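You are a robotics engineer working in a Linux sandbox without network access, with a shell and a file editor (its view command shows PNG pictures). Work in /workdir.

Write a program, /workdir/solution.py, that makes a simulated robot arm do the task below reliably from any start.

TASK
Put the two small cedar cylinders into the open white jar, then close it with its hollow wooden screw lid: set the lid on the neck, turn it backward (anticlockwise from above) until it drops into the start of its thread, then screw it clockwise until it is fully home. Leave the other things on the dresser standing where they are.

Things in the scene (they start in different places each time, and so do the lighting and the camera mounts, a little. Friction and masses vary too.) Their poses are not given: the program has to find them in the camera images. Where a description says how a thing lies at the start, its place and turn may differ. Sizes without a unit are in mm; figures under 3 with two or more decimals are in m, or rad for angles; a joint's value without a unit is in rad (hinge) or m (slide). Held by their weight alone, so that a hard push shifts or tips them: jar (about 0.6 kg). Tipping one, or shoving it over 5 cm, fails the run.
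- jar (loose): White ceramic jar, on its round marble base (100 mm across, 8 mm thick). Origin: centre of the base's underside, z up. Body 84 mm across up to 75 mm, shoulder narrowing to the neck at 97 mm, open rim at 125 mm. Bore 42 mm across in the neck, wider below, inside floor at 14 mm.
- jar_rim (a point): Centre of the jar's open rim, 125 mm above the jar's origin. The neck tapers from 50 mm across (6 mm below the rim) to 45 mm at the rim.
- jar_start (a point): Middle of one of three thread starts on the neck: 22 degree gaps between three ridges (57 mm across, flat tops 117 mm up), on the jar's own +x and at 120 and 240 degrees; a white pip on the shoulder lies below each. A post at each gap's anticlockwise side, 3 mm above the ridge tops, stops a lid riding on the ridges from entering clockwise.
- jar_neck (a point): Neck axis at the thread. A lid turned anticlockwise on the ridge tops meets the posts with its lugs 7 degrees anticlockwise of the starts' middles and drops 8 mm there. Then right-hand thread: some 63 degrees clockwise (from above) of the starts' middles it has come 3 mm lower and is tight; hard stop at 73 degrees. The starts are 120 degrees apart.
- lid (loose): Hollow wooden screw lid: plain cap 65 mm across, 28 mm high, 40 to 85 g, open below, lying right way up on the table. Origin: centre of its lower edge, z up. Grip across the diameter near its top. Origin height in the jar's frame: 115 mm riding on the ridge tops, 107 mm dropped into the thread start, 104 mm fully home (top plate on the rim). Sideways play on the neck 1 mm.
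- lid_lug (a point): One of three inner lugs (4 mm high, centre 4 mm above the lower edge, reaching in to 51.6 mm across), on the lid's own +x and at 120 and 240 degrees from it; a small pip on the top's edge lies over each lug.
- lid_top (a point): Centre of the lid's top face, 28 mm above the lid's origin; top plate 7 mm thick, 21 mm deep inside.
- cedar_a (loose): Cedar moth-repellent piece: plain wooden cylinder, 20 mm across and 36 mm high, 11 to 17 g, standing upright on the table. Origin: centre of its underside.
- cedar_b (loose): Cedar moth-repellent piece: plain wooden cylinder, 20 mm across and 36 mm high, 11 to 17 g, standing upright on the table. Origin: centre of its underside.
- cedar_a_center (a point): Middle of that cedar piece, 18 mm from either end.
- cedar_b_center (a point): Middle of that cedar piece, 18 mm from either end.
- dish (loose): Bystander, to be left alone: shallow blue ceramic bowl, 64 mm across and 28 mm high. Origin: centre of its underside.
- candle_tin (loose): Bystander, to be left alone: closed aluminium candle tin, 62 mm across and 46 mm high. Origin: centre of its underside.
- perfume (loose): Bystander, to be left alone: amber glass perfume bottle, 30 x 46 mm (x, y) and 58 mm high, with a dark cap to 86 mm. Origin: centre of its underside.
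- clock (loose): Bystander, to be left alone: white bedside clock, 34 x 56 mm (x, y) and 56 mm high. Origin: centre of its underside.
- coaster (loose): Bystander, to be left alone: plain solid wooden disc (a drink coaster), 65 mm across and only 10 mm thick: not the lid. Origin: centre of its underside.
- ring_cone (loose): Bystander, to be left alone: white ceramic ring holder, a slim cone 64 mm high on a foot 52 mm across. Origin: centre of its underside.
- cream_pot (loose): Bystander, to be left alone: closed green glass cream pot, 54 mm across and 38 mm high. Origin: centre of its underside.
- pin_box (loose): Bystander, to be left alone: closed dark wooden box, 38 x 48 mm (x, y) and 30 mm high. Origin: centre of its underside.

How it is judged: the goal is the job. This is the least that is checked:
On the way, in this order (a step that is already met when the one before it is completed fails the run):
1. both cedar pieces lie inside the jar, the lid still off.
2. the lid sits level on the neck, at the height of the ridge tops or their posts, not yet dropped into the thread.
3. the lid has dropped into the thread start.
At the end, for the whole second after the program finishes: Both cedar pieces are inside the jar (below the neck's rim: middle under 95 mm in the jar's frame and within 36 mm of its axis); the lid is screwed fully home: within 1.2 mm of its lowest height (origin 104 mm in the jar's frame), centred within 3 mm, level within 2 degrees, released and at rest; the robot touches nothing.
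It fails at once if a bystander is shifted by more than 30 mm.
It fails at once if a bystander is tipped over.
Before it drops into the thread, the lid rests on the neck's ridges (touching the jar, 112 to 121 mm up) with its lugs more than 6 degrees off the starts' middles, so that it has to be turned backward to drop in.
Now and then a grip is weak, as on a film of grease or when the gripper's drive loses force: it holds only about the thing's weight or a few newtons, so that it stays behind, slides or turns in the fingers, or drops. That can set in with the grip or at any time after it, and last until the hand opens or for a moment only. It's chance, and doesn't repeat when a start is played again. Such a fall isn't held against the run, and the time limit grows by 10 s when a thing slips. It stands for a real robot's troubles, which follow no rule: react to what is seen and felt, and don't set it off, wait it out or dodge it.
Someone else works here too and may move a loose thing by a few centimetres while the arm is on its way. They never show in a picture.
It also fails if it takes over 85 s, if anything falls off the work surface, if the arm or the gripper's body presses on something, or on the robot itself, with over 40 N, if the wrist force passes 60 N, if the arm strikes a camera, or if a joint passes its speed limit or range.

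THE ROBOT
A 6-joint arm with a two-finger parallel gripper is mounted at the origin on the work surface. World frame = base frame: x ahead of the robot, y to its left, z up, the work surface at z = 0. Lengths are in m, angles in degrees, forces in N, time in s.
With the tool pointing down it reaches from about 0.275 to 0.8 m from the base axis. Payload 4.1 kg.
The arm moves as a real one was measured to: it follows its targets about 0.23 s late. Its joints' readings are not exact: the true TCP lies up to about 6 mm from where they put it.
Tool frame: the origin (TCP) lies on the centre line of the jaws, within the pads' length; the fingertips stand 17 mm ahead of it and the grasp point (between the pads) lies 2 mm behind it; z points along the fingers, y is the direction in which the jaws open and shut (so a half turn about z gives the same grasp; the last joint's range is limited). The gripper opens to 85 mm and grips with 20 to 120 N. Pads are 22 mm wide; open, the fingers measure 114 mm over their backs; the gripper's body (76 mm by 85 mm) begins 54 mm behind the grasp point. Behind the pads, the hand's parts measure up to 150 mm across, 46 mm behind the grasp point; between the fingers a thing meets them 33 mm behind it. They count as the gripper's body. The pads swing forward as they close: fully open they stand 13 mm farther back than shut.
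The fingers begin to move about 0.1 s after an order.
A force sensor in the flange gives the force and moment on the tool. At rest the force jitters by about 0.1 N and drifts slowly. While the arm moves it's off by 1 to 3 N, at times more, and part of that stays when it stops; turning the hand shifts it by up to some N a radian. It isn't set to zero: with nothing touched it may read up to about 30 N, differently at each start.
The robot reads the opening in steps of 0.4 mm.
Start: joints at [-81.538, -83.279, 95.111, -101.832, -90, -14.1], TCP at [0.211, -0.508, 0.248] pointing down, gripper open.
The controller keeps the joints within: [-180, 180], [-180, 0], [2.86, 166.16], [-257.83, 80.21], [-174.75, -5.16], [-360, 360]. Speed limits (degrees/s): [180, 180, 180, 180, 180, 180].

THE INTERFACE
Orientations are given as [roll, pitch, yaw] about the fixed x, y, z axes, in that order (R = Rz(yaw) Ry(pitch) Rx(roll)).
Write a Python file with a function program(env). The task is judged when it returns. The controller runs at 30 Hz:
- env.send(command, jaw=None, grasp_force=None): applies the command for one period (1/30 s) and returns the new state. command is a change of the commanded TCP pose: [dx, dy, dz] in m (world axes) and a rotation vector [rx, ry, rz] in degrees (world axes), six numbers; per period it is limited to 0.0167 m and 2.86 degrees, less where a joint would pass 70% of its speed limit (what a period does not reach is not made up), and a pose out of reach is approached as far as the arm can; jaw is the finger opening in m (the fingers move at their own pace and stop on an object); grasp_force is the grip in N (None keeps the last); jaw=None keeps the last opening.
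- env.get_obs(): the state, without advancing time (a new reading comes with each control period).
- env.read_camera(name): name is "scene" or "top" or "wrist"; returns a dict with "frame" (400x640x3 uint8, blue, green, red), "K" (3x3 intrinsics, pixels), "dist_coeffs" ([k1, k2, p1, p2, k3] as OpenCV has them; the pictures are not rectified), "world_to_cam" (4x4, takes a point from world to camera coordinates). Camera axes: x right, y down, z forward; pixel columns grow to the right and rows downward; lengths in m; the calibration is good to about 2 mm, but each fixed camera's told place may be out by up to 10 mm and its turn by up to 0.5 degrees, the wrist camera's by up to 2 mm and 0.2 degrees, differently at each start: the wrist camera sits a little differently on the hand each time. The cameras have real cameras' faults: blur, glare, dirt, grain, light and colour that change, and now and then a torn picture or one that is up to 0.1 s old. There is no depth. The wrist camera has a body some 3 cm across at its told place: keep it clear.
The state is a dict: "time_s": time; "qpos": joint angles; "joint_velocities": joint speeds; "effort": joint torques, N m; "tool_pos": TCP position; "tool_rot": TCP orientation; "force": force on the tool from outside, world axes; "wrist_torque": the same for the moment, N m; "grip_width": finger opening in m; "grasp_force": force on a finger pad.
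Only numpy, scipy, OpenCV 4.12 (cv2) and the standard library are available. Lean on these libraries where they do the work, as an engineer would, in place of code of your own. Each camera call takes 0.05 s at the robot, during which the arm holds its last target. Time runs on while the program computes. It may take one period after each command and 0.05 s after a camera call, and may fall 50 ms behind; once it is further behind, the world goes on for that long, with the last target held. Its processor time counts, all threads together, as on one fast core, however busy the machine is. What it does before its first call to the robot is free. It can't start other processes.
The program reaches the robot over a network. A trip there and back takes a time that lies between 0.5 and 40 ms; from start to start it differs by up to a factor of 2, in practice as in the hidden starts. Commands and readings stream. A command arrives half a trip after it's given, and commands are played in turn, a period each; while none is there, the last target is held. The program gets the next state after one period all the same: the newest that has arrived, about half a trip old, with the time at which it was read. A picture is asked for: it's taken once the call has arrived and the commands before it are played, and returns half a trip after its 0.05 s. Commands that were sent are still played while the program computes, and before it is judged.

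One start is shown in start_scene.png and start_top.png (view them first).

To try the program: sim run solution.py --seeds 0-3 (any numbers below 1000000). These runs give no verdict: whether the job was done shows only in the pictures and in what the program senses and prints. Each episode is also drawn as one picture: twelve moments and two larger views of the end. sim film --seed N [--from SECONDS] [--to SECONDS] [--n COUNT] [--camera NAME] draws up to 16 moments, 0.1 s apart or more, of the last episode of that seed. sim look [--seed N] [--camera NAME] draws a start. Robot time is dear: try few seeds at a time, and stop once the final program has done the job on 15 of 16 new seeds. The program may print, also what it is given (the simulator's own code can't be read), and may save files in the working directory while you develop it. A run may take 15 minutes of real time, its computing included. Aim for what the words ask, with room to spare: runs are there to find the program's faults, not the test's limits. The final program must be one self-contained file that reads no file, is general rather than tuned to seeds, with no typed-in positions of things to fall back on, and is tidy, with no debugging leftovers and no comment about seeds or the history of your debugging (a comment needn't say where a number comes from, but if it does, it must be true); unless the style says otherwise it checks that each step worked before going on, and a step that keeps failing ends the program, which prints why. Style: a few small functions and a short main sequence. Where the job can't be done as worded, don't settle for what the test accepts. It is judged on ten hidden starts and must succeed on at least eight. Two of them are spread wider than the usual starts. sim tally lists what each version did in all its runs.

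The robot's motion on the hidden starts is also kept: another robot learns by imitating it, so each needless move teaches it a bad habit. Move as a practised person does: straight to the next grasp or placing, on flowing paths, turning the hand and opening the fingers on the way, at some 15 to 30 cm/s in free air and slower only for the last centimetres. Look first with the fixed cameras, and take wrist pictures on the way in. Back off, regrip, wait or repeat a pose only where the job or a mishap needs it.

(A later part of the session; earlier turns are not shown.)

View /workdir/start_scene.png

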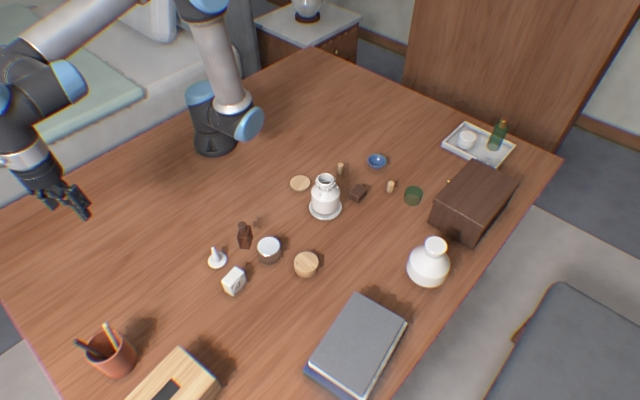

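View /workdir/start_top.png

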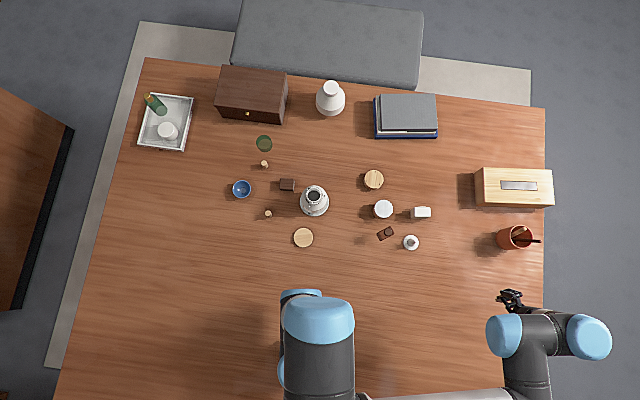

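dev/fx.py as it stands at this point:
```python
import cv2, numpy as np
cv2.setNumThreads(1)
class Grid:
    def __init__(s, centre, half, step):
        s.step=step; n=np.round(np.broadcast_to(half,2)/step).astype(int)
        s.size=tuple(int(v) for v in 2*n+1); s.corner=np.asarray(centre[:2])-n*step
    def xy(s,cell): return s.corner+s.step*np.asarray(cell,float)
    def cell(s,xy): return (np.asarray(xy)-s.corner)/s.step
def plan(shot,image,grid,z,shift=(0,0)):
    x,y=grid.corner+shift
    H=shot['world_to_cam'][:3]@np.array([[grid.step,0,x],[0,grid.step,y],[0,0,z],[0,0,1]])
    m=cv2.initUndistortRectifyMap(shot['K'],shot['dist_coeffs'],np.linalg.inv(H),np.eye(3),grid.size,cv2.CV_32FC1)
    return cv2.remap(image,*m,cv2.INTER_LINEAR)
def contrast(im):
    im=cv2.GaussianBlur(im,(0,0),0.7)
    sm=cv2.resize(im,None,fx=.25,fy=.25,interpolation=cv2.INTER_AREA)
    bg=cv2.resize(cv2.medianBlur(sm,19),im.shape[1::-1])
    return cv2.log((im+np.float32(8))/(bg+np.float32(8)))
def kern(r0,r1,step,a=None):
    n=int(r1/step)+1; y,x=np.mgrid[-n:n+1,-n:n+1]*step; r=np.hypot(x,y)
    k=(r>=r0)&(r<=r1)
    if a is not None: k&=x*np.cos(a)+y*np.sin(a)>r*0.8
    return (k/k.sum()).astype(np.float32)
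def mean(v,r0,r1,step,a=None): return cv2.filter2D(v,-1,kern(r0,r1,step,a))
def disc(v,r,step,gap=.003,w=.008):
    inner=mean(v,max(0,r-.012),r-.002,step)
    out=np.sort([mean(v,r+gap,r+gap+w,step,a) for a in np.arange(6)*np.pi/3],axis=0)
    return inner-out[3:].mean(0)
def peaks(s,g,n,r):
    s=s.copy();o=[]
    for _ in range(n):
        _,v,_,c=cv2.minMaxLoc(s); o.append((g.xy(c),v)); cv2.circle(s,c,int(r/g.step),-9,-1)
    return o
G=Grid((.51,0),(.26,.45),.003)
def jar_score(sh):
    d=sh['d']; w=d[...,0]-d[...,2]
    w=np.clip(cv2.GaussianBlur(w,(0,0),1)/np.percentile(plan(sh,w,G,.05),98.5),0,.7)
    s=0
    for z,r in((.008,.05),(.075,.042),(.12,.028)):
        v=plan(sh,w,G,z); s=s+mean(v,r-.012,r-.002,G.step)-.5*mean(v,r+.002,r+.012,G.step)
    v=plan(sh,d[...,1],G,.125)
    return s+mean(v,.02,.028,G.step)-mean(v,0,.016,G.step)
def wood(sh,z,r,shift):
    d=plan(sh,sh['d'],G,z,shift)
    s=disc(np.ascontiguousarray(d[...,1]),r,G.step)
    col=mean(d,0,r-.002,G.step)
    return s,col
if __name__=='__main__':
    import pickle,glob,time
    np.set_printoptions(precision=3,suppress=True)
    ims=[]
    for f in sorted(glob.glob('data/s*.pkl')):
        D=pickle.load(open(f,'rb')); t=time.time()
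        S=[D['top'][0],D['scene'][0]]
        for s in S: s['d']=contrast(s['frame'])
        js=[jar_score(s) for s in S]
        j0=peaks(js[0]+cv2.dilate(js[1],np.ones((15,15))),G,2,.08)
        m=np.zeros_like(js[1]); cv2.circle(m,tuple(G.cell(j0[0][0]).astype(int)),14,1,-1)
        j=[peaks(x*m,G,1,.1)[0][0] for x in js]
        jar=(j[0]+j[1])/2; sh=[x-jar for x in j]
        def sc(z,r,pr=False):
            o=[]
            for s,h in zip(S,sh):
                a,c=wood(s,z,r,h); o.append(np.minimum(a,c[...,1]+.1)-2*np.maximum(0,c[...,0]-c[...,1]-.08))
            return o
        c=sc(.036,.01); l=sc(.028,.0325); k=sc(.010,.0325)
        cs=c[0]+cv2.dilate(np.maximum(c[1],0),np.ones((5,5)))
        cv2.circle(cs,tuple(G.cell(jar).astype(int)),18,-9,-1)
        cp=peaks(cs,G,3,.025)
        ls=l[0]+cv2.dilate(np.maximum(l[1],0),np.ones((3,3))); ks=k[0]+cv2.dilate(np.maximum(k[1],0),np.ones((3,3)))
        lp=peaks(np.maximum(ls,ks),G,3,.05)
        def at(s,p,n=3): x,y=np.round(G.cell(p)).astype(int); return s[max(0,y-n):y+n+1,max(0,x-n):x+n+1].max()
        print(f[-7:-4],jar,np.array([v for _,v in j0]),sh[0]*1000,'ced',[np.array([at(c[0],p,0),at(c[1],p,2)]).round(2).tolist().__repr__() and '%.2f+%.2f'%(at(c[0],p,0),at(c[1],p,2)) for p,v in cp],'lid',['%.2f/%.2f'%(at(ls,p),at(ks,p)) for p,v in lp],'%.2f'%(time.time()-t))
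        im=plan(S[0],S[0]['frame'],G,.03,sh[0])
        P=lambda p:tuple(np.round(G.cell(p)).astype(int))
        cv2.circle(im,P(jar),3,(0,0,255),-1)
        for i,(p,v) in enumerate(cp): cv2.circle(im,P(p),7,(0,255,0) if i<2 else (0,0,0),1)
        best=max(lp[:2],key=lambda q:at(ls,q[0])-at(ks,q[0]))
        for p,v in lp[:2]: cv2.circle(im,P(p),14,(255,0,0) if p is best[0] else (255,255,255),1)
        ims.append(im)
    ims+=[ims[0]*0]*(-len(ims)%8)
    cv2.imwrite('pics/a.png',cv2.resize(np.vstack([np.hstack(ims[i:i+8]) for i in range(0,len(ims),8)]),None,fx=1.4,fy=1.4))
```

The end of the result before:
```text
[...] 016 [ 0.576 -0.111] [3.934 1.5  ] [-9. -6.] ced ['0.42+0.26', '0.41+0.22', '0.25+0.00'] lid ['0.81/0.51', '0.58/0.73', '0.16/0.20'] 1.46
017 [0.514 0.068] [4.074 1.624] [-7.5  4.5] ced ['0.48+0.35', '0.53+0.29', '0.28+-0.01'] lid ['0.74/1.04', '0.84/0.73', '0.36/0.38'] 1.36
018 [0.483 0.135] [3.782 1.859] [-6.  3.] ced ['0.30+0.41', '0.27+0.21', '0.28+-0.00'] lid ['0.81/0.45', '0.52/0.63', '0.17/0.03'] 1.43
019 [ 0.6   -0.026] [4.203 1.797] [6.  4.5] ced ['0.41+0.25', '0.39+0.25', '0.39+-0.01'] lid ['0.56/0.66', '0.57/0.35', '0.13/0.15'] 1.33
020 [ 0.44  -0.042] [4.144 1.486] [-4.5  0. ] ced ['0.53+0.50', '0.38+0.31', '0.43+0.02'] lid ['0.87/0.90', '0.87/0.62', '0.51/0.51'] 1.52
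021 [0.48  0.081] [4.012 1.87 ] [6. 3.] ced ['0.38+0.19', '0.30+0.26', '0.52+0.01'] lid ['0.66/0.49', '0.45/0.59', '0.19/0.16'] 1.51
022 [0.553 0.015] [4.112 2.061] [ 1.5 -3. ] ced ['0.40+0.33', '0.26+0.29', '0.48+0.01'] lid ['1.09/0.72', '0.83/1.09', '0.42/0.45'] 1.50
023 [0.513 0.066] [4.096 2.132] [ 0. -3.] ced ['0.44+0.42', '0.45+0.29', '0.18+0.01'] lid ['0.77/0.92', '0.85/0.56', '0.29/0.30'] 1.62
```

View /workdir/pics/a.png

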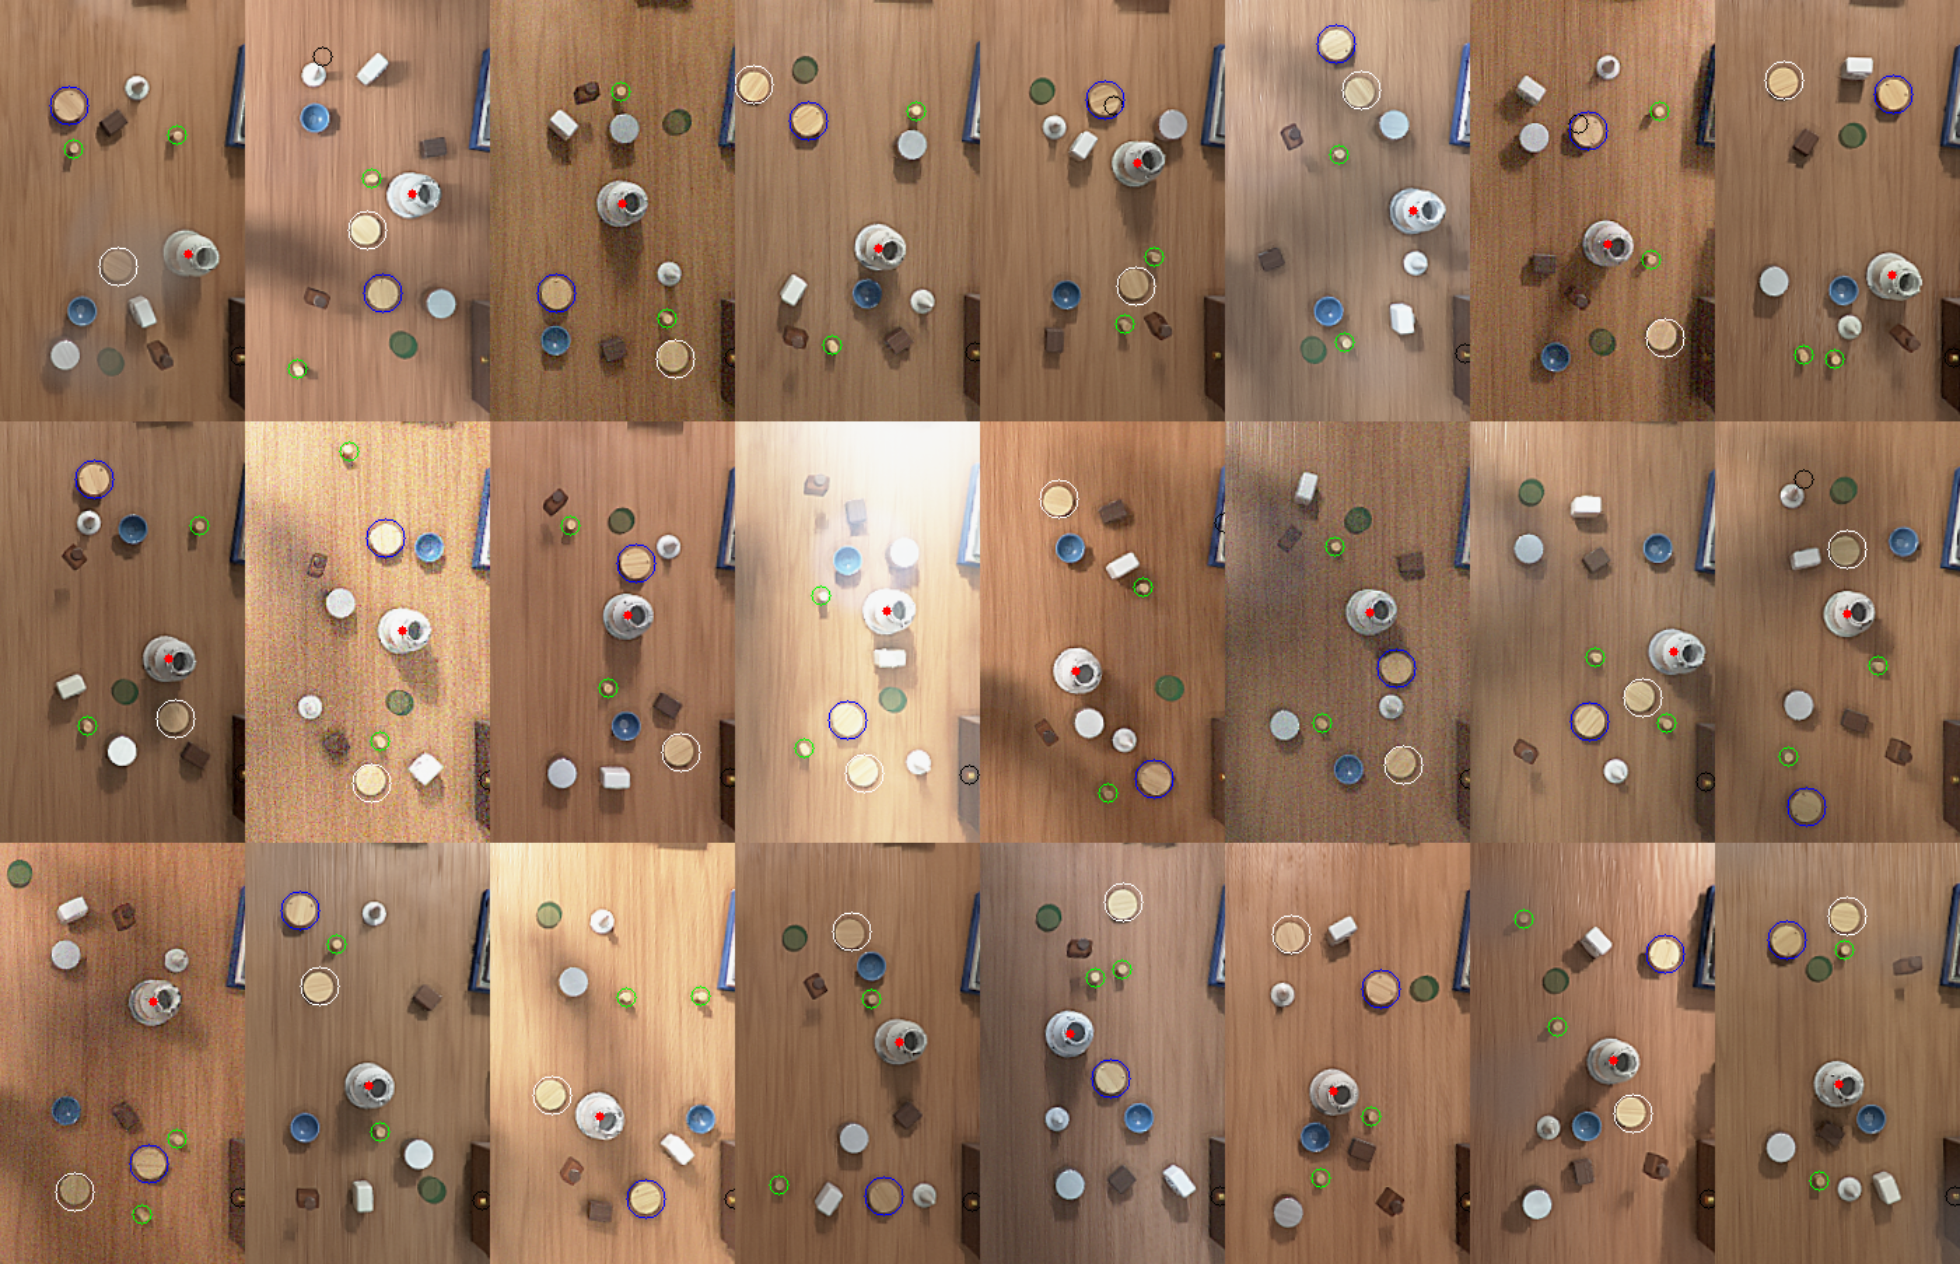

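```bash
cd /workdir; python3 - <<'E'
src=open('dev/fx.py').read().split("if __name__")[0]
src+='''
import pickle,time
from scipy.spatial.transform import Rotation as Rot
def program(env):
    S=[env.read_camera('top'),env.read_camera('scene')]
    for s in S: s['d']=contrast(s['frame'])
    js=[jar_score(s) for s in S]
    j0=peaks(js[0]+cv2.dilate(js[1],np.ones((15,15))),G,2,.08)
    m=np.zeros_like(js[1]); cv2.circle(m,tuple(G.cell(j0[0][0]).astype(int)),14,1,-1)
    j=[peaks(x*m,G,1,.1)[0][0] for x in js]
    jar=(j[0]+j[1])/2; sh=[x-jar for x in j]
    def sc(z,r):
        o=[]
        for s,h in zip(S,sh):
            a,c=wood(s,z,r,h); o.append(np.minimum(a,c[...,1]+.1)-2*np.maximum(0,c[...,0]-c[...,1]-.08))
        return o
    c=sc(.036,.01); l=sc(.028,.0325); k=sc(.010,.0325)
    cs=c[0]+cv2.dilate(np.maximum(c[1],0),np.ones((5,5)))
    ced=peaks(cs,G,3,.025)[0][0]
    ls=l[0]+cv2.dilate(np.maximum(l[1],0),np.ones((3,3))); ks=k[0]+cv2.dilate(np.maximum(k[1],0),np.ones((3,3)))
    lp=peaks(np.maximum(ls,ks),G,2,.05)
    def at(s,p,n=3): x,y=np.round(G.cell(p)).astype(int); return s[max(0,y-n):y+n+1,max(0,x-n):x+n+1].max()
    lid=max(lp,key=lambda q:at(ls,q[0])-at(ks,q[0]))[0]
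    o=env.get_obs(); cmd=np.r_[o['tool_pos'],o['tool_rot'][2]]; vel=np.zeros(4); log=[]; pics=[]
    def step(d,**k):
        cmd[:]+=d; o=env.send([*d[:3],0,0,d[3]],**k); log.append((cmd.copy(),o)); return o
    def pic(tag):
        s=env.read_camera('wrist'); s['tag']=tag; s['obs']=env.get_obs(); pics.append(s)
    def go(g,tag=None,mid=False,**k):
        d=np.array(g)-cmd; T=max(.4,np.linalg.norm(d[:3])/.3*1.5,abs(d[3])/70*1.5); n=int(T*30)
        u=np.linspace(0,1,n+1); u=3*u*u-2*u**3
        for i,du in enumerate(np.diff(u)):
            step(d*du,**k)
            if mid and i in(n//2,3*n//4,n-1): pic(tag+'_mov')
        if tag:
            for _ in range(12): step(np.zeros(4))
            pic(tag)
    go([*ced,.17,0],'ced',jaw=.045)
    go([*ced,.10,0],'ced')
    go([*ced,.17,0])
    go([jar[0]-.06,jar[1],.18,0],'jar',mid=True)
    go([*jar,.18,0],'jar')
    go([jar[0],jar[1]-.06,.18,90],'jar')
    go([*lid,.18,90],'lid',jaw=.085,mid=True)
    go([*lid,.09,90],'lid')
    if LID:
        go([*lid,.026,90],'lid')
        for _ in range(30): step(np.zeros(4),jaw=.05,grasp_force=50)
        pic('held')
        f0=log[-1][1]['force'][2]
        for _ in range(60):
            if step(np.array([0,0,-.00005,0]))['force'][2]-f0>12: break
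        for _ in range(20): step(np.zeros(4))
        go([*lid,.18,90],'held')
        go([jar[0],jar[1]-.06,.175,90],'jarheld')
        go([*jar,.175,90],'jarheld')
    pickle.dump(dict(log=log,pics=pics,jar=jar,lid=lid,ced=ced),open('data/e%d.pkl'%(time.time()*1000),'wb'))
LID=True
'''
open('dev/exp.py','w').write(src)
E
sim run dev/exp.py --seeds 22; ls data | grep ^e; cat > dev/w.py <<'E'
import pickle,glob,cv2,numpy as np,sys
D=pickle.load(open(sorted(glob.glob('data/e*.pkl'))[-1],'rb'))
ims=[]
for s in D['pics']:
    im=s['frame'].copy(); cv2.putText(im,s['tag'],(5,20),0,.7,(255,255,255),2); ims.append(im)
ims+=[ims[0]*0]*(-len(ims)%3)
cv2.imwrite('pics/a.png',np.vstack([np.hstack(ims[i:i+3]) for i in range(0,len(ims),3)]))
E
python3 dev/w.py
```

View /workdir/pics/a.png

```text
seed 22: ran (20.32 s, 0.61 s of it while the program computed)
  peaks (forces smoothed over 0.04 s; joint_speed as a share of its limit): {'wrist_N': 21.81, 'joint_speed': 0.41}
seed 22 drawn, picture: /workdir/pics/film_27_22.png
1 run
e1799217986841.pkl
```

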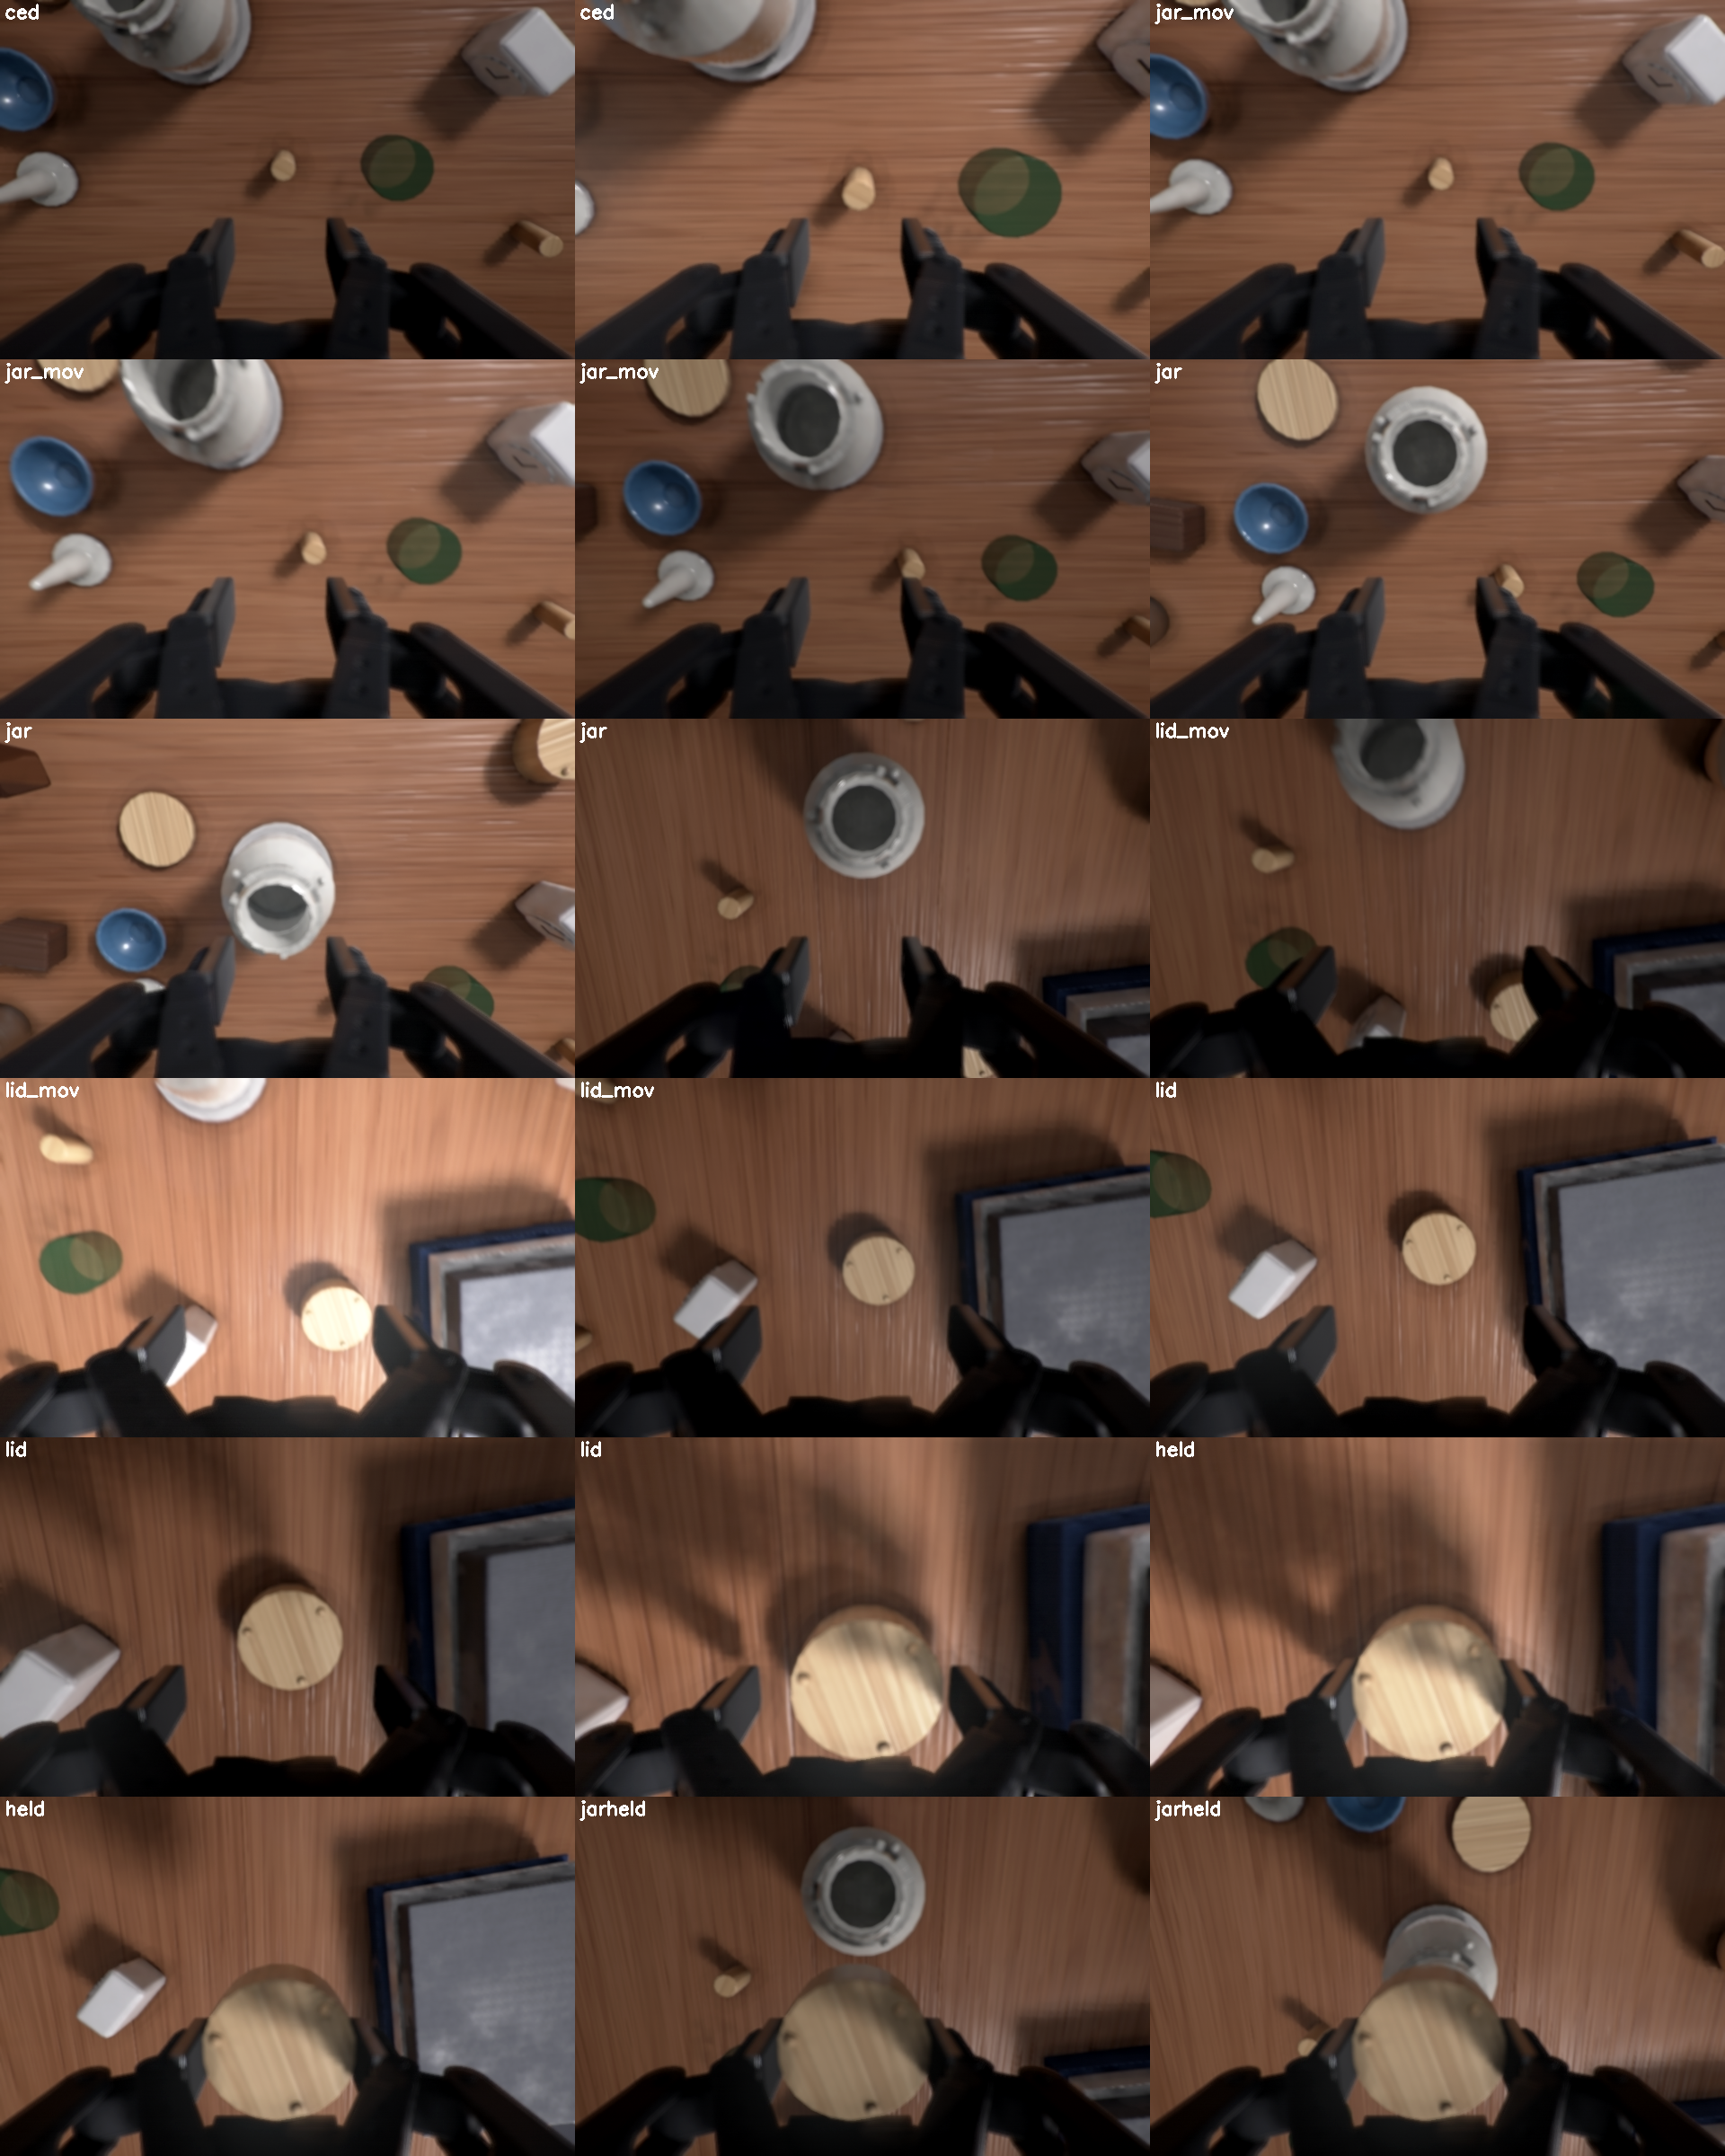

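```bash
cd /workdir; cat > dev/j.py <<'E'
import pickle,glob,cv2,numpy as np,sys
sys.path.insert(0,'dev'); from fx import *
np.set_printoptions(precision=4,suppress=True,linewidth=200)
D=pickle.load(open(sorted(glob.glob('data/e*.pkl'))[-1],'rb'))
g=Grid(D['jar'],.06,.00025)
P=D['pics']
ims=[cv2.normalize(plan(P[i],P[i]['frame'],g,.12),None,0,255,cv2.NORM_MINMAX) for i in (3,4,5,6,7,16,17,8)]
cv2.imwrite('pics/a.png',np.vstack([np.hstack(ims[:4]),np.hstack(ims[4:])]))
for s in P: 
    from scipy.spatial.transform import Rotation as R
    o=s['obs']; c=np.linalg.inv(s['world_to_cam'])[:3,3]
    print(s['tag'],R.from_euler('xyz',o['tool_rot'],degrees=True).inv().apply(c-o['tool_pos']),o['time_s'],o['tool_pos'])
L=D['log']; t=np.array([o['time_s'] for c,o in L]); C=np.array([c for c,o in L]); X=np.array([o['tool_pos'] for c,o in L]); F=np.array([o['force'] for c,o in L]); T=np.array([o['wrist_torque'] for c,o in L]); W=np.array([o['grip_width'] for c,o in L])
i0=np.argmax(C[:,2]<.0261)
for i in range(i0-14,i0+115,1): print(i,round(t[i],3),round(C[i,2]*1000,2),(X[i]*1000).round(2),(F[i]-F[i0]).round(2),(T[i]-T[i0]).round(3),round(W[i]*1000,1),round(L[i][1]['grasp_force'],1))
E
python3 dev/j.py
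```

View /workdir/pics/a.png

```text
ced [ 0.0656  0.0034 -0.1264] 3.7167 [ 0.4348 -0.0574  0.1701]
ced [ 0.066   0.0027 -0.1269] 4.575 [ 0.435  -0.057   0.1011]
jar_mov [ 0.0613  0.0083 -0.1231] 5.2667 [ 0.4451 -0.0458  0.167 ]
jar_mov [ 0.0601  0.0099 -0.1247] 5.425 [ 0.4626 -0.0243  0.1736]
jar_mov [ 0.0612  0.0087 -0.1254] 5.5833 [ 0.4795 -0.0033  0.1774]
jar [ 0.0657  0.003  -0.1263] 6.0417 [0.4931 0.0145 0.1799]
jar [ 0.0654  0.0027 -0.1263] 6.9 [0.5525 0.015  0.18  ]
jar [ 0.066   0.0028 -0.1263] 9.2583 [ 0.5535 -0.0449  0.18  ]
lid_mov [ 0.0781 -0.0056 -0.1262] 9.8583 [ 0.5906 -0.0989  0.1805]
lid_mov [ 0.0777 -0.0052 -0.1263] 10.1583 [ 0.6286 -0.1556  0.1806]
lid_mov [ 0.0725 -0.0015 -0.1264] 10.4583 [ 0.6567 -0.1986  0.1802]
lid [ 0.0661  0.0026 -0.1263] 10.925 [ 0.6658 -0.2127  0.18  ]
lid [ 0.0659  0.0027 -0.1271] 11.825 [ 0.666  -0.213   0.0912]
lid [ 0.0659  0.0027 -0.1269] 12.6917 [ 0.666  -0.213   0.0269]
held [ 0.0659  0.0027 -0.1263] 13.7583 [ 0.6663 -0.2131  0.0266]
held [ 0.0659  0.0027 -0.1257] 16.6917 [ 0.666 -0.213  0.179]
jarheld [ 0.0655  0.003  -0.1263] 18.1583 [ 0.554  -0.0456  0.175 ]
jarheld [ 0.0653  0.0027 -0.1263] 19.025 [0.5535 0.0141 0.175 ]
306 11.692 90.0 [ 666.08 -213.06   93.71] [ 0.56 -0.12 -0.13] [-0.009 -0.013 -0.016] 84.9 0.0
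307 11.725 90.0 [ 666.03 -213.03   92.78] [ 0.27 -0.13 -0.46] [-0.018 -0.012 -0.002] 84.9 0.0
308 11.758 90.0 [ 666.02 -213.02   92.09] [ 0.81  0.08 -0.45] [-0.019 -0.017 -0.007] 84.9 0.0
309 11.858 88.74 [ 666.   -213.     90.87] [ 0.49 -0.25 -0.27] [-0.017  0.001 -0.005] 84.9 0.0
310 11.892 85.26 [ 666.   -213.     90.68] [ 0.3  -0.05 -0.05] [-0.018  0.004  0.003] 84.9 0.0
311 11.925 80.0 [ 666.   -213.04   90.45] [0.02 0.32 0.23] [-0.011 -0.001 -0.005] 84.9 0.0
312 11.958 73.41 [ 666.04 -213.07   90.05] [-0.11  0.07  0.73] [0.001 0.038 0.003] 84.9 0.0
313 11.992 65.93 [ 666.11 -213.05   89.17] [-0.29  0.16  0.66] [-0.015  0.017  0.01 ] 84.9 0.0
314 12.025 58.0 [ 666.18 -213.1    87.58] [0.02 0.24 0.9 ] [-0.022  0.016  0.002] 84.9 0.0
315 12.058 50.07 [ 666.21 -213.1    85.1 ] [0.5  0.02 1.1 ] [-0.007 -0.013 -0.018] 84.9 0.0
316 12.092 42.59 [ 666.3  -213.13   81.69] [0.38 0.26 0.54] [-0.006 -0.01  -0.013] 84.9 0.0
317 12.125 36.0 [ 666.36 -213.17   77.39] [0.75 0.39 1.13] [-0.002 -0.017 -0.017] 84.9 0.0
318 12.158 30.74 [ 666.41 -213.23   72.39] [1.37 0.71 0.7 ] [-0.001 -0.007 -0.016] 84.9 0.0
319 12.192 27.26 [ 666.44 -213.23   66.81] [0.34 0.76 0.73] [-0.022 -0.009 -0.017] 84.9 0.0
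320 12.225 26.0 [ 666.43 -213.22   60.94] [0. 0. 0.] [0. 0. 0.] 84.9 0.0
321 12.258 26.0 [ 666.39 -213.22   55.03] [ 0.52  0.03 -1.07] [ 0.002 -0.005 -0.012] 84.9 0.0
322 12.292 26.0 [ 666.3  -213.19   49.5 ] [ 0.84 -0.47 -0.78] [-0.017 -0.006  0.011] 84.9 0.0
323 12.325 26.0 [ 666.2  -213.13   44.59] [ 0.2  -0.54 -1.14] [-0.013 -0.008 -0.014] 84.9 0.0
324 12.358 26.0 [ 666.1  -213.1    40.51] [-0.2   0.08 -0.99] [-0.022  0.002 -0.001] 84.9 0.0
325 12.392 26.0 [ 666.07 -213.04   37.26] [ 0.29  0.07 -1.18] [-0.007 -0.006 -0.01 ] 84.9 0.0
326 12.425 26.0 [ 666.02 -213.05   34.62] [ 0.07  0.5  -0.41] [-0.006 -0.009 -0.015] 84.9 0.0
327 12.458 26.0 [ 666.04 -213.04   32.62] [-0.49 -0.12 -0.39] [-0.032 -0.011  0.005] 84.9 0.0
328 12.492 26.0 [ 665.99 -213.02   31.  ] [-0.63 -0.26  0.07] [-0.008  0.009  0.003] 84.9 0.0
329 12.525 26.0 [ 665.98 -213.     29.79] [-0.02  0.21 -0.08] [-0.002  0.001 -0.005] 84.9 0.0
330 12.558 26.0 [ 665.96 -213.     28.85] [-0.02  0.23  0.09] [-0.015 -0.007  0.006] 84.9 0.0
331 12.592 26.0 [ 665.96 -213.     28.16] [ 0.27  0.11 -0.12] [-0.019 -0.004 -0.003] 84.9 0.0
332 12.625 26.0 [ 665.97 -213.     27.63] [ 0.54 -0.09  0.04] [-0.006 -0.002 -0.015] 84.9 0.0
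333 12.725 26.0 [ 665.98 -212.98   26.68] [0.51 0.25 0.21] [ 0.    -0.01  -0.011] 84.9 0.0
334 12.758 26.0 [ 665.98 -213.     26.53] [ 0.12  0.35 -0.12] [ 0.006  0.003 -0.003] 84.9 0.0
335 12.792 26.0 [ 665.98 -213.01   26.39] [0.35 0.11 0.09] [-0.001 -0.004 -0.014] 84.9 0.0
336 12.825 26.0 [ 665.98 -213.01   26.28] [ 0.31  0.48 -0.04] [ 0.005 -0.01  -0.016] 82.6 0.0
337 12.858 26.0 [ 665.97 -213.01   26.19] [ 0.05  0.25 -0.05] [-0.001 -0.006 -0.017] 78.2 0.0
338 12.892 26.0 [ 666.01 -212.99   26.18] [0.07 0.08 0.27] [-0.048  0.036 -0.019] 73.9 0.0
339 12.925 26.0 [ 666.03 -213.02   26.14] [ 0.46  0.62 -0.08] [ 0.013 -0.073 -0.017] 69.5 0.1
340 12.958 26.0 [ 666.01 -213.     26.09] [-0.58  1.21  3.68] [ 0.093  0.319 -0.016] 64.8 3.1
341 12.992 26.0 [ 666.3  -213.17   26.66] [0.43 0.46 1.83] [-0.031 -0.001 -0.016] 63.2 54.7
342 13.025 26.0 [ 666.3  -213.14   26.64] [0.16 0.53 5.93] [ 0.05   0.11  -0.014] 63.2 54.6
343 13.058 26.0 [ 666.28 -213.17   26.61] [0.17 0.5  5.42] [ 0.073  0.138 -0.015] 63.2 54.6
344 13.092 26.0 [ 666.27 -213.15   26.6 ] [0.03 0.53 5.57] [ 0.079  0.148 -0.011] 63.2 54.6
345 13.125 26.0 [ 666.28 -213.15   26.61] [0.01 0.5  5.57] [ 0.076  0.163 -0.019] 63.2 54.6
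346 13.158 26.0 [ 666.29 -213.15   26.62] [0.17 0.46 5.58] [ 0.093  0.159 -0.013] 63.2 54.6
347 13.192 26.0 [ 666.29 -213.16   26.63] [0.   0.44 5.65] [ 0.083  0.184 -0.012] 63.2 54.6
348 13.225 26.0 [ 666.28 -213.15   26.6 ] [-0.05  0.76  5.58] [ 0.085  0.18  -0.01 ] 63.2 54.6
349 13.258 26.0 [ 666.3  -213.15   26.64] [-0.06  0.61  5.67] [ 0.088  0.18  -0.02 ] 63.2 54.6
350 13.292 26.0 [ 666.29 -213.15   26.59] [0.04 0.66 5.74] [ 0.092  0.195 -0.016] 63.2 54.6
351 13.325 26.0 [ 666.29 -213.17   26.62] [0.06 0.68 5.77] [ 0.082  0.189 -0.015] 63.2 54.6
352 13.358 26.0 [ 666.3  -213.15   26.62] [-0.13  0.73  5.58] [ 0.092  0.18  -0.011] 63.2 54.6
353 13.392 26.0 [ 666.28 -213.14   26.61] [0.   0.77 5.61] [ 0.098  0.186 -0.014] 63.2 54.6
354 13.425 26.0 [ 666.28 -213.15   26.61] [0.18 0.71 5.83] [ 0.086  0.189 -0.008] 63.2 54.6
355 13.458 26.0 [ 666.29 -213.16   26.6 ] [-0.12  0.84  5.64] [ 0.091  0.191 -0.012] 63.2 54.6
356 13.492 26.0 [ 666.29 -213.14   26.6 ] [-0.16  0.64  5.69] [ 0.085  0.188 -0.024] 63.2 54.6
357 13.525 26.0 [ 666.29 -213.14   26.6 ] [0.06 0.59 5.62] [ 0.089  0.186 -0.013] 63.2 54.6
358 13.558 26.0 [ 666.28 -213.15   26.61] [-0.2   0.83  5.76] [ 0.093  0.197 -0.016] 63.2 54.6
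359 13.592 26.0 [ 666.29 -213.15   26.61] [0.15 0.55 5.83] [ 0.104  0.187 -0.017] 63.2 54.6
360 13.625 26.0 [ 666.27 -213.16   26.59] [-0.    0.69  5.76] [ 0.089  0.192 -0.006] 63.2 54.6
361 13.658 26.0 [ 666.29 -213.14   26.6 ] [-0.18  0.61  5.81] [ 0.094  0.187 -0.006] 63.2 54.6
362 13.692 26.0 [ 666.29 -213.17   26.64] [-0.17  0.58  5.57] [ 0.088  0.192 -0.003] 63.2 54.6
363 13.792 25.95 [ 666.27 -213.15   26.59] [-0.04  0.58  5.66] [ 0.101  0.201 -0.022] 63.2 54.6
364 13.825 25.9 [ 666.28 -213.13   26.6 ] [0.12 0.89 5.67] [ 0.085  0.187 -0.013] 63.2 54.6
365 13.858 25.85 [ 666.27 -213.16   26.6 ] [-0.1   0.71  5.71] [ 0.099  0.214 -0.011] 63.2 54.6
366 13.892 25.8 [ 666.3  -213.15   26.62] [-0.19  0.79  6.09] [ 0.126  0.239 -0.005] 63.2 54.6
367 13.925 25.75 [ 666.29 -213.17   26.63] [-0.39  0.83  6.36] [ 0.138  0.288 -0.01 ] 63.2 54.7
368 13.958 25.7 [ 666.29 -213.16   26.6 ] [-0.65  0.87  6.92] [ 0.155  0.336 -0.009] 63.2 54.7
369 13.992 25.65 [ 666.28 -213.16   26.58] [-0.66  1.06  7.41] [ 0.18   0.401 -0.007] 63.2 54.7
370 14.025 25.6 [ 666.28 -213.16   26.57] [-1.09  1.18  7.47] [ 0.211  0.476 -0.009] 63.2 54.8
371 14.058 25.55 [ 666.3  -213.17   26.58] [-1.33  1.31  7.97] [ 0.242  0.553 -0.003] 63.2 54.8
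372 14.092 25.5 [ 666.3  -213.18   26.58] [-1.55  1.41  8.79] [ 0.28   0.636 -0.009] 63.2 54.8
373 14.125 25.45 [ 666.29 -213.17   26.54] [-2.05  1.49  9.1 ] [ 0.322  0.72  -0.006] 63.2 54.9
374 14.158 25.4 [ 666.31 -213.17   26.55] [-2.47  1.76  9.8 ] [ 0.354  0.81  -0.015] 63.2 54.9
375 14.192 25.35 [ 666.3  -213.17   26.55] [-2.6   1.88 10.11] [ 0.379  0.872 -0.008] 63.2 55.0
376 14.225 25.3 [ 666.34 -213.16   26.54] [-2.36  1.45 10.26] [ 0.348  0.807 -0.005] 63.2 55.1
377 14.258 25.25 [ 666.34 -213.19   26.54] [-2.4   1.56 10.9 ] [ 0.363  0.858 -0.013] 63.2 55.2
378 14.292 25.2 [ 666.37 -213.17   26.52] [-2.47  1.66 11.14] [ 0.378  0.897 -0.001] 63.2 55.2
379 14.325 25.15 [ 666.37 -213.21   26.51] [-2.58  1.8  11.76] [0.399 0.928 0.001] 63.2 55.3
380 14.358 25.1 [ 666.38 -213.19   26.49] [-2.69  1.58 11.97] [0.416 0.962 0.006] 63.2 55.3
381 14.392 25.05 [ 666.42 -213.2    26.5 ] [-2.96  1.61 12.54] [0.415 1.005 0.005] 63.2 55.3
382 14.425 25.0 [ 666.42 -213.22   26.49] [-2.96  1.6  12.99] [ 0.439  1.044 -0.004] 63.2 55.4
383 14.458 24.95 [ 666.45 -213.23   26.48] [-2.82  1.92 13.28] [0.437 1.069 0.005] 63.2 55.4
384 14.492 24.9 [ 666.46 -213.26   26.48] [-2.96  1.99 14.05] [0.458 1.113 0.   ] 63.2 55.5
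385 14.525 24.85 [ 666.47 -213.25   26.46] [-3.39  1.77 14.51] [0.471 1.141 0.001] 63.2 55.5
386 14.558 24.8 [ 666.49 -213.25   26.45] [-3.3   1.71 14.84] [ 0.474  1.185 -0.008] 63.2 55.6
387 14.592 24.75 [ 666.5  -213.27   26.43] [-3.41  2.04 15.24] [ 0.499  1.209 -0.001] 63.2 55.6
388 14.625 24.7 [ 666.5  -213.28   26.42] [-3.29  1.91 15.77] [0.51  1.24  0.008] 63.2 55.6
389 14.658 24.65 [ 666.52 -213.26   26.41] [-3.47  2.09 16.02] [0.532 1.292 0.011] 63.2 55.7
390 14.692 24.6 [ 666.56 -213.28   26.43] [-3.58  2.21 16.65] [ 0.541  1.328 -0.003] 63.2 55.7
391 14.725 24.55 [ 666.56 -213.3    26.41] [-3.96  2.04 16.77] [ 0.55   1.35  -0.001] 63.2 55.8
392 14.758 24.5 [ 666.58 -213.32   26.41] [-3.95  2.21 17.56] [0.576 1.399 0.001] 63.2 55.8
393 14.792 24.45 [ 666.57 -213.32   26.4 ] [-4.55  2.48 18.24] [0.628 1.541 0.014] 63.2 55.9
394 14.825 24.45 [ 666.6  -213.33   26.41] [-4.68  2.47 18.9 ] [0.654 1.635 0.019] 63.2 55.9
395 14.858 24.45 [ 666.58 -213.33   26.37] [-4.86  2.24 19.25] [0.67  1.661 0.013] 63.2 56.0
396 14.892 24.45 [ 666.6  -213.32   26.37] [-4.98  2.51 19.45] [0.697 1.693 0.013] 63.2 56.0
397 14.925 24.45 [ 666.62 -213.33   26.37] [-5.02  2.52 19.96] [0.701 1.75  0.003] 63.2 56.0
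398 14.958 24.45 [ 666.62 -213.34   26.35] [-5.3   2.69 20.13] [0.706 1.754 0.009] 63.2 56.1
399 14.992 24.45 [ 666.63 -213.34   26.35] [-5.21  2.56 20.42] [ 0.715  1.815 -0.008] 63.2 56.1
400 15.025 24.45 [ 666.64 -213.34   26.34] [-5.03  2.65 20.15] [0.684 1.72  0.015] 63.2 56.1
401 15.058 24.45 [ 666.65 -213.33   26.35] [-5.18  2.73 20.47] [ 0.733  1.826 -0.002] 63.2 56.1
402 15.092 24.45 [ 666.64 -213.35   26.35] [-5.3   2.74 20.55] [0.738 1.834 0.009] 63.2 56.1
403 15.125 24.45 [ 666.65 -213.32   26.34] [-5.43  2.66 20.8 ] [0.744 1.861 0.007] 63.2 56.1
404 15.158 24.45 [ 666.65 -213.36   26.36] [-4.73  2.55 20.47] [0.682 1.734 0.009] 63.2 56.1
405 15.192 24.45 [ 666.66 -213.34   26.34] [-5.13  2.67 20.91] [0.728 1.82  0.012] 63.2 56.1
406 15.225 24.45 [ 666.67 -213.34   26.37] [-5.14  2.61 20.93] [0.731 1.817 0.004] 63.2 56.1
407 15.258 24.45 [ 666.65 -213.37   26.33] [-5.3   2.7  20.78] [0.731 1.837 0.007] 63.2 56.1
408 15.292 24.45 [ 666.67 -213.34   26.34] [-5.22  2.72 20.85] [0.738 1.845 0.012] 63.2 56.1
409 15.325 24.45 [ 666.65 -213.33   26.32] [-5.24  2.74 20.77] [ 0.743  1.844 -0.001] 63.2 56.1
410 15.358 24.45 [ 666.66 -213.37   26.37] [-5.28  2.65 20.93] [0.741 1.836 0.008] 63.2 56.1
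411 15.392 24.45 [ 666.66 -213.36   26.36] [-5.2   2.89 20.89] [0.735 1.837 0.001] 63.2 56.1
412 15.425 24.45 [ 666.67 -213.35   26.35] [-5.13  2.58 20.91] [0.734 1.838 0.005] 63.2 56.1
413 15.458 24.45 [ 666.64 -213.35   26.34] [-5.21  2.66 20.8 ] [0.731 1.85  0.009] 63.2 56.1
414 15.492 25.31 [ 666.65 -213.35   26.34] [-5.09  2.81 20.88] [0.749 1.843 0.007] 63.2 56.1
415 15.525 27.77 [ 666.66 -213.34   26.35] [-5.2   2.73 20.81] [0.727 1.831 0.01 ] 63.2 56.1
416 15.558 31.7 [ 666.65 -213.34   26.37] [-4.28  2.28 18.86] [0.62  1.554 0.014] 63.2 56.0
417 15.592 36.93 [ 666.62 -213.3    26.48] [-1.22  0.68 12.54] [0.227 0.694 0.   ] 63.2 55.4
418 15.625 43.31 [ 666.52 -213.26   26.71] [ 0.45 -0.42  1.38] [-0.081 -0.113  0.014] 63.2 54.3
419 15.658 50.68 [ 666.14 -213.1    27.15] [-0.16  0.26 -2.23] [-0.011  0.026  0.002] 63.2 54.7
420 15.692 58.9 [ 665.87 -212.94   28.45] [ 0.39 -0.58 -2.61] [-0.015  0.01   0.001] 63.2 54.7
421 15.725 67.82 [ 665.79 -212.88   30.9 ] [ 0.64  0.07 -2.42] [-0.008 -0.01  -0.012] 63.2 54.7
422 15.758 77.26 [ 665.78 -212.92   34.35] [ 0.31  0.11 -1.71] [-0.026 -0.023 -0.023] 63.2 54.7
423 15.792 87.09 [ 665.83 -212.96   38.77] [-0.13  0.32 -1.69] [-0.004  0.002  0.013] 63.2 54.7
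424 15.825 97.16 [ 665.92 -212.97   44.09] [ 0.17  0.23 -3.26] [-0.015 -0.001 -0.008] 63.2 54.7
425 15.858 107.29 [ 666.01 -213.04   50.23] [-0.15  1.19 -1.59] [-0.014 -0.007 -0.013] 63.2 54.7
426 15.892 117.36 [ 666.12 -213.13   57.11] [ 0.18  0.83 -1.12] [-0.015 -0.013  0.   ] 63.2 54.7
427 15.925 127.19 [ 666.27 -213.16   64.7 ] [-0.52  0.78 -1.3 ] [-0.03  -0.015  0.002] 63.2 54.7
428 15.958 136.63 [ 666.41 -213.25   72.81] [-0.35  0.13 -1.27] [-0.012 -0.001 -0.005] 63.2 54.7
429 15.992 145.55 [ 666.55 -213.31   81.36] [ 0.21  0.2  -1.66] [-0.011 -0.031 -0.006] 63.2 54.7
430 16.025 153.77 [ 666.69 -213.4    90.23] [ 0.73  1.8  -1.76] [-0.014 -0.034 -0.032] 63.2 54.7
431 16.058 161.14 [ 666.81 -213.46   99.26] [-0.52  0.94 -0.68] [-0.02  -0.025 -0.001] 63.2 54.7
432 16.092 167.52 [ 666.92 -213.5   108.35] [-0.08  0.1   0.35] [-0.022 -0.016 -0.01 ] 63.2 54.7
433 16.125 172.75 [ 666.99 -213.55  117.31] [-0.58 -0.21 -0.18] [-0.021 -0.015 -0.003] 63.2 54.7
434 16.158 176.68 [ 667.04 -213.57  126.05] [-1.06  0.22 -0.24] [-0.022 -0.018 -0.011] 63.2 54.7
```

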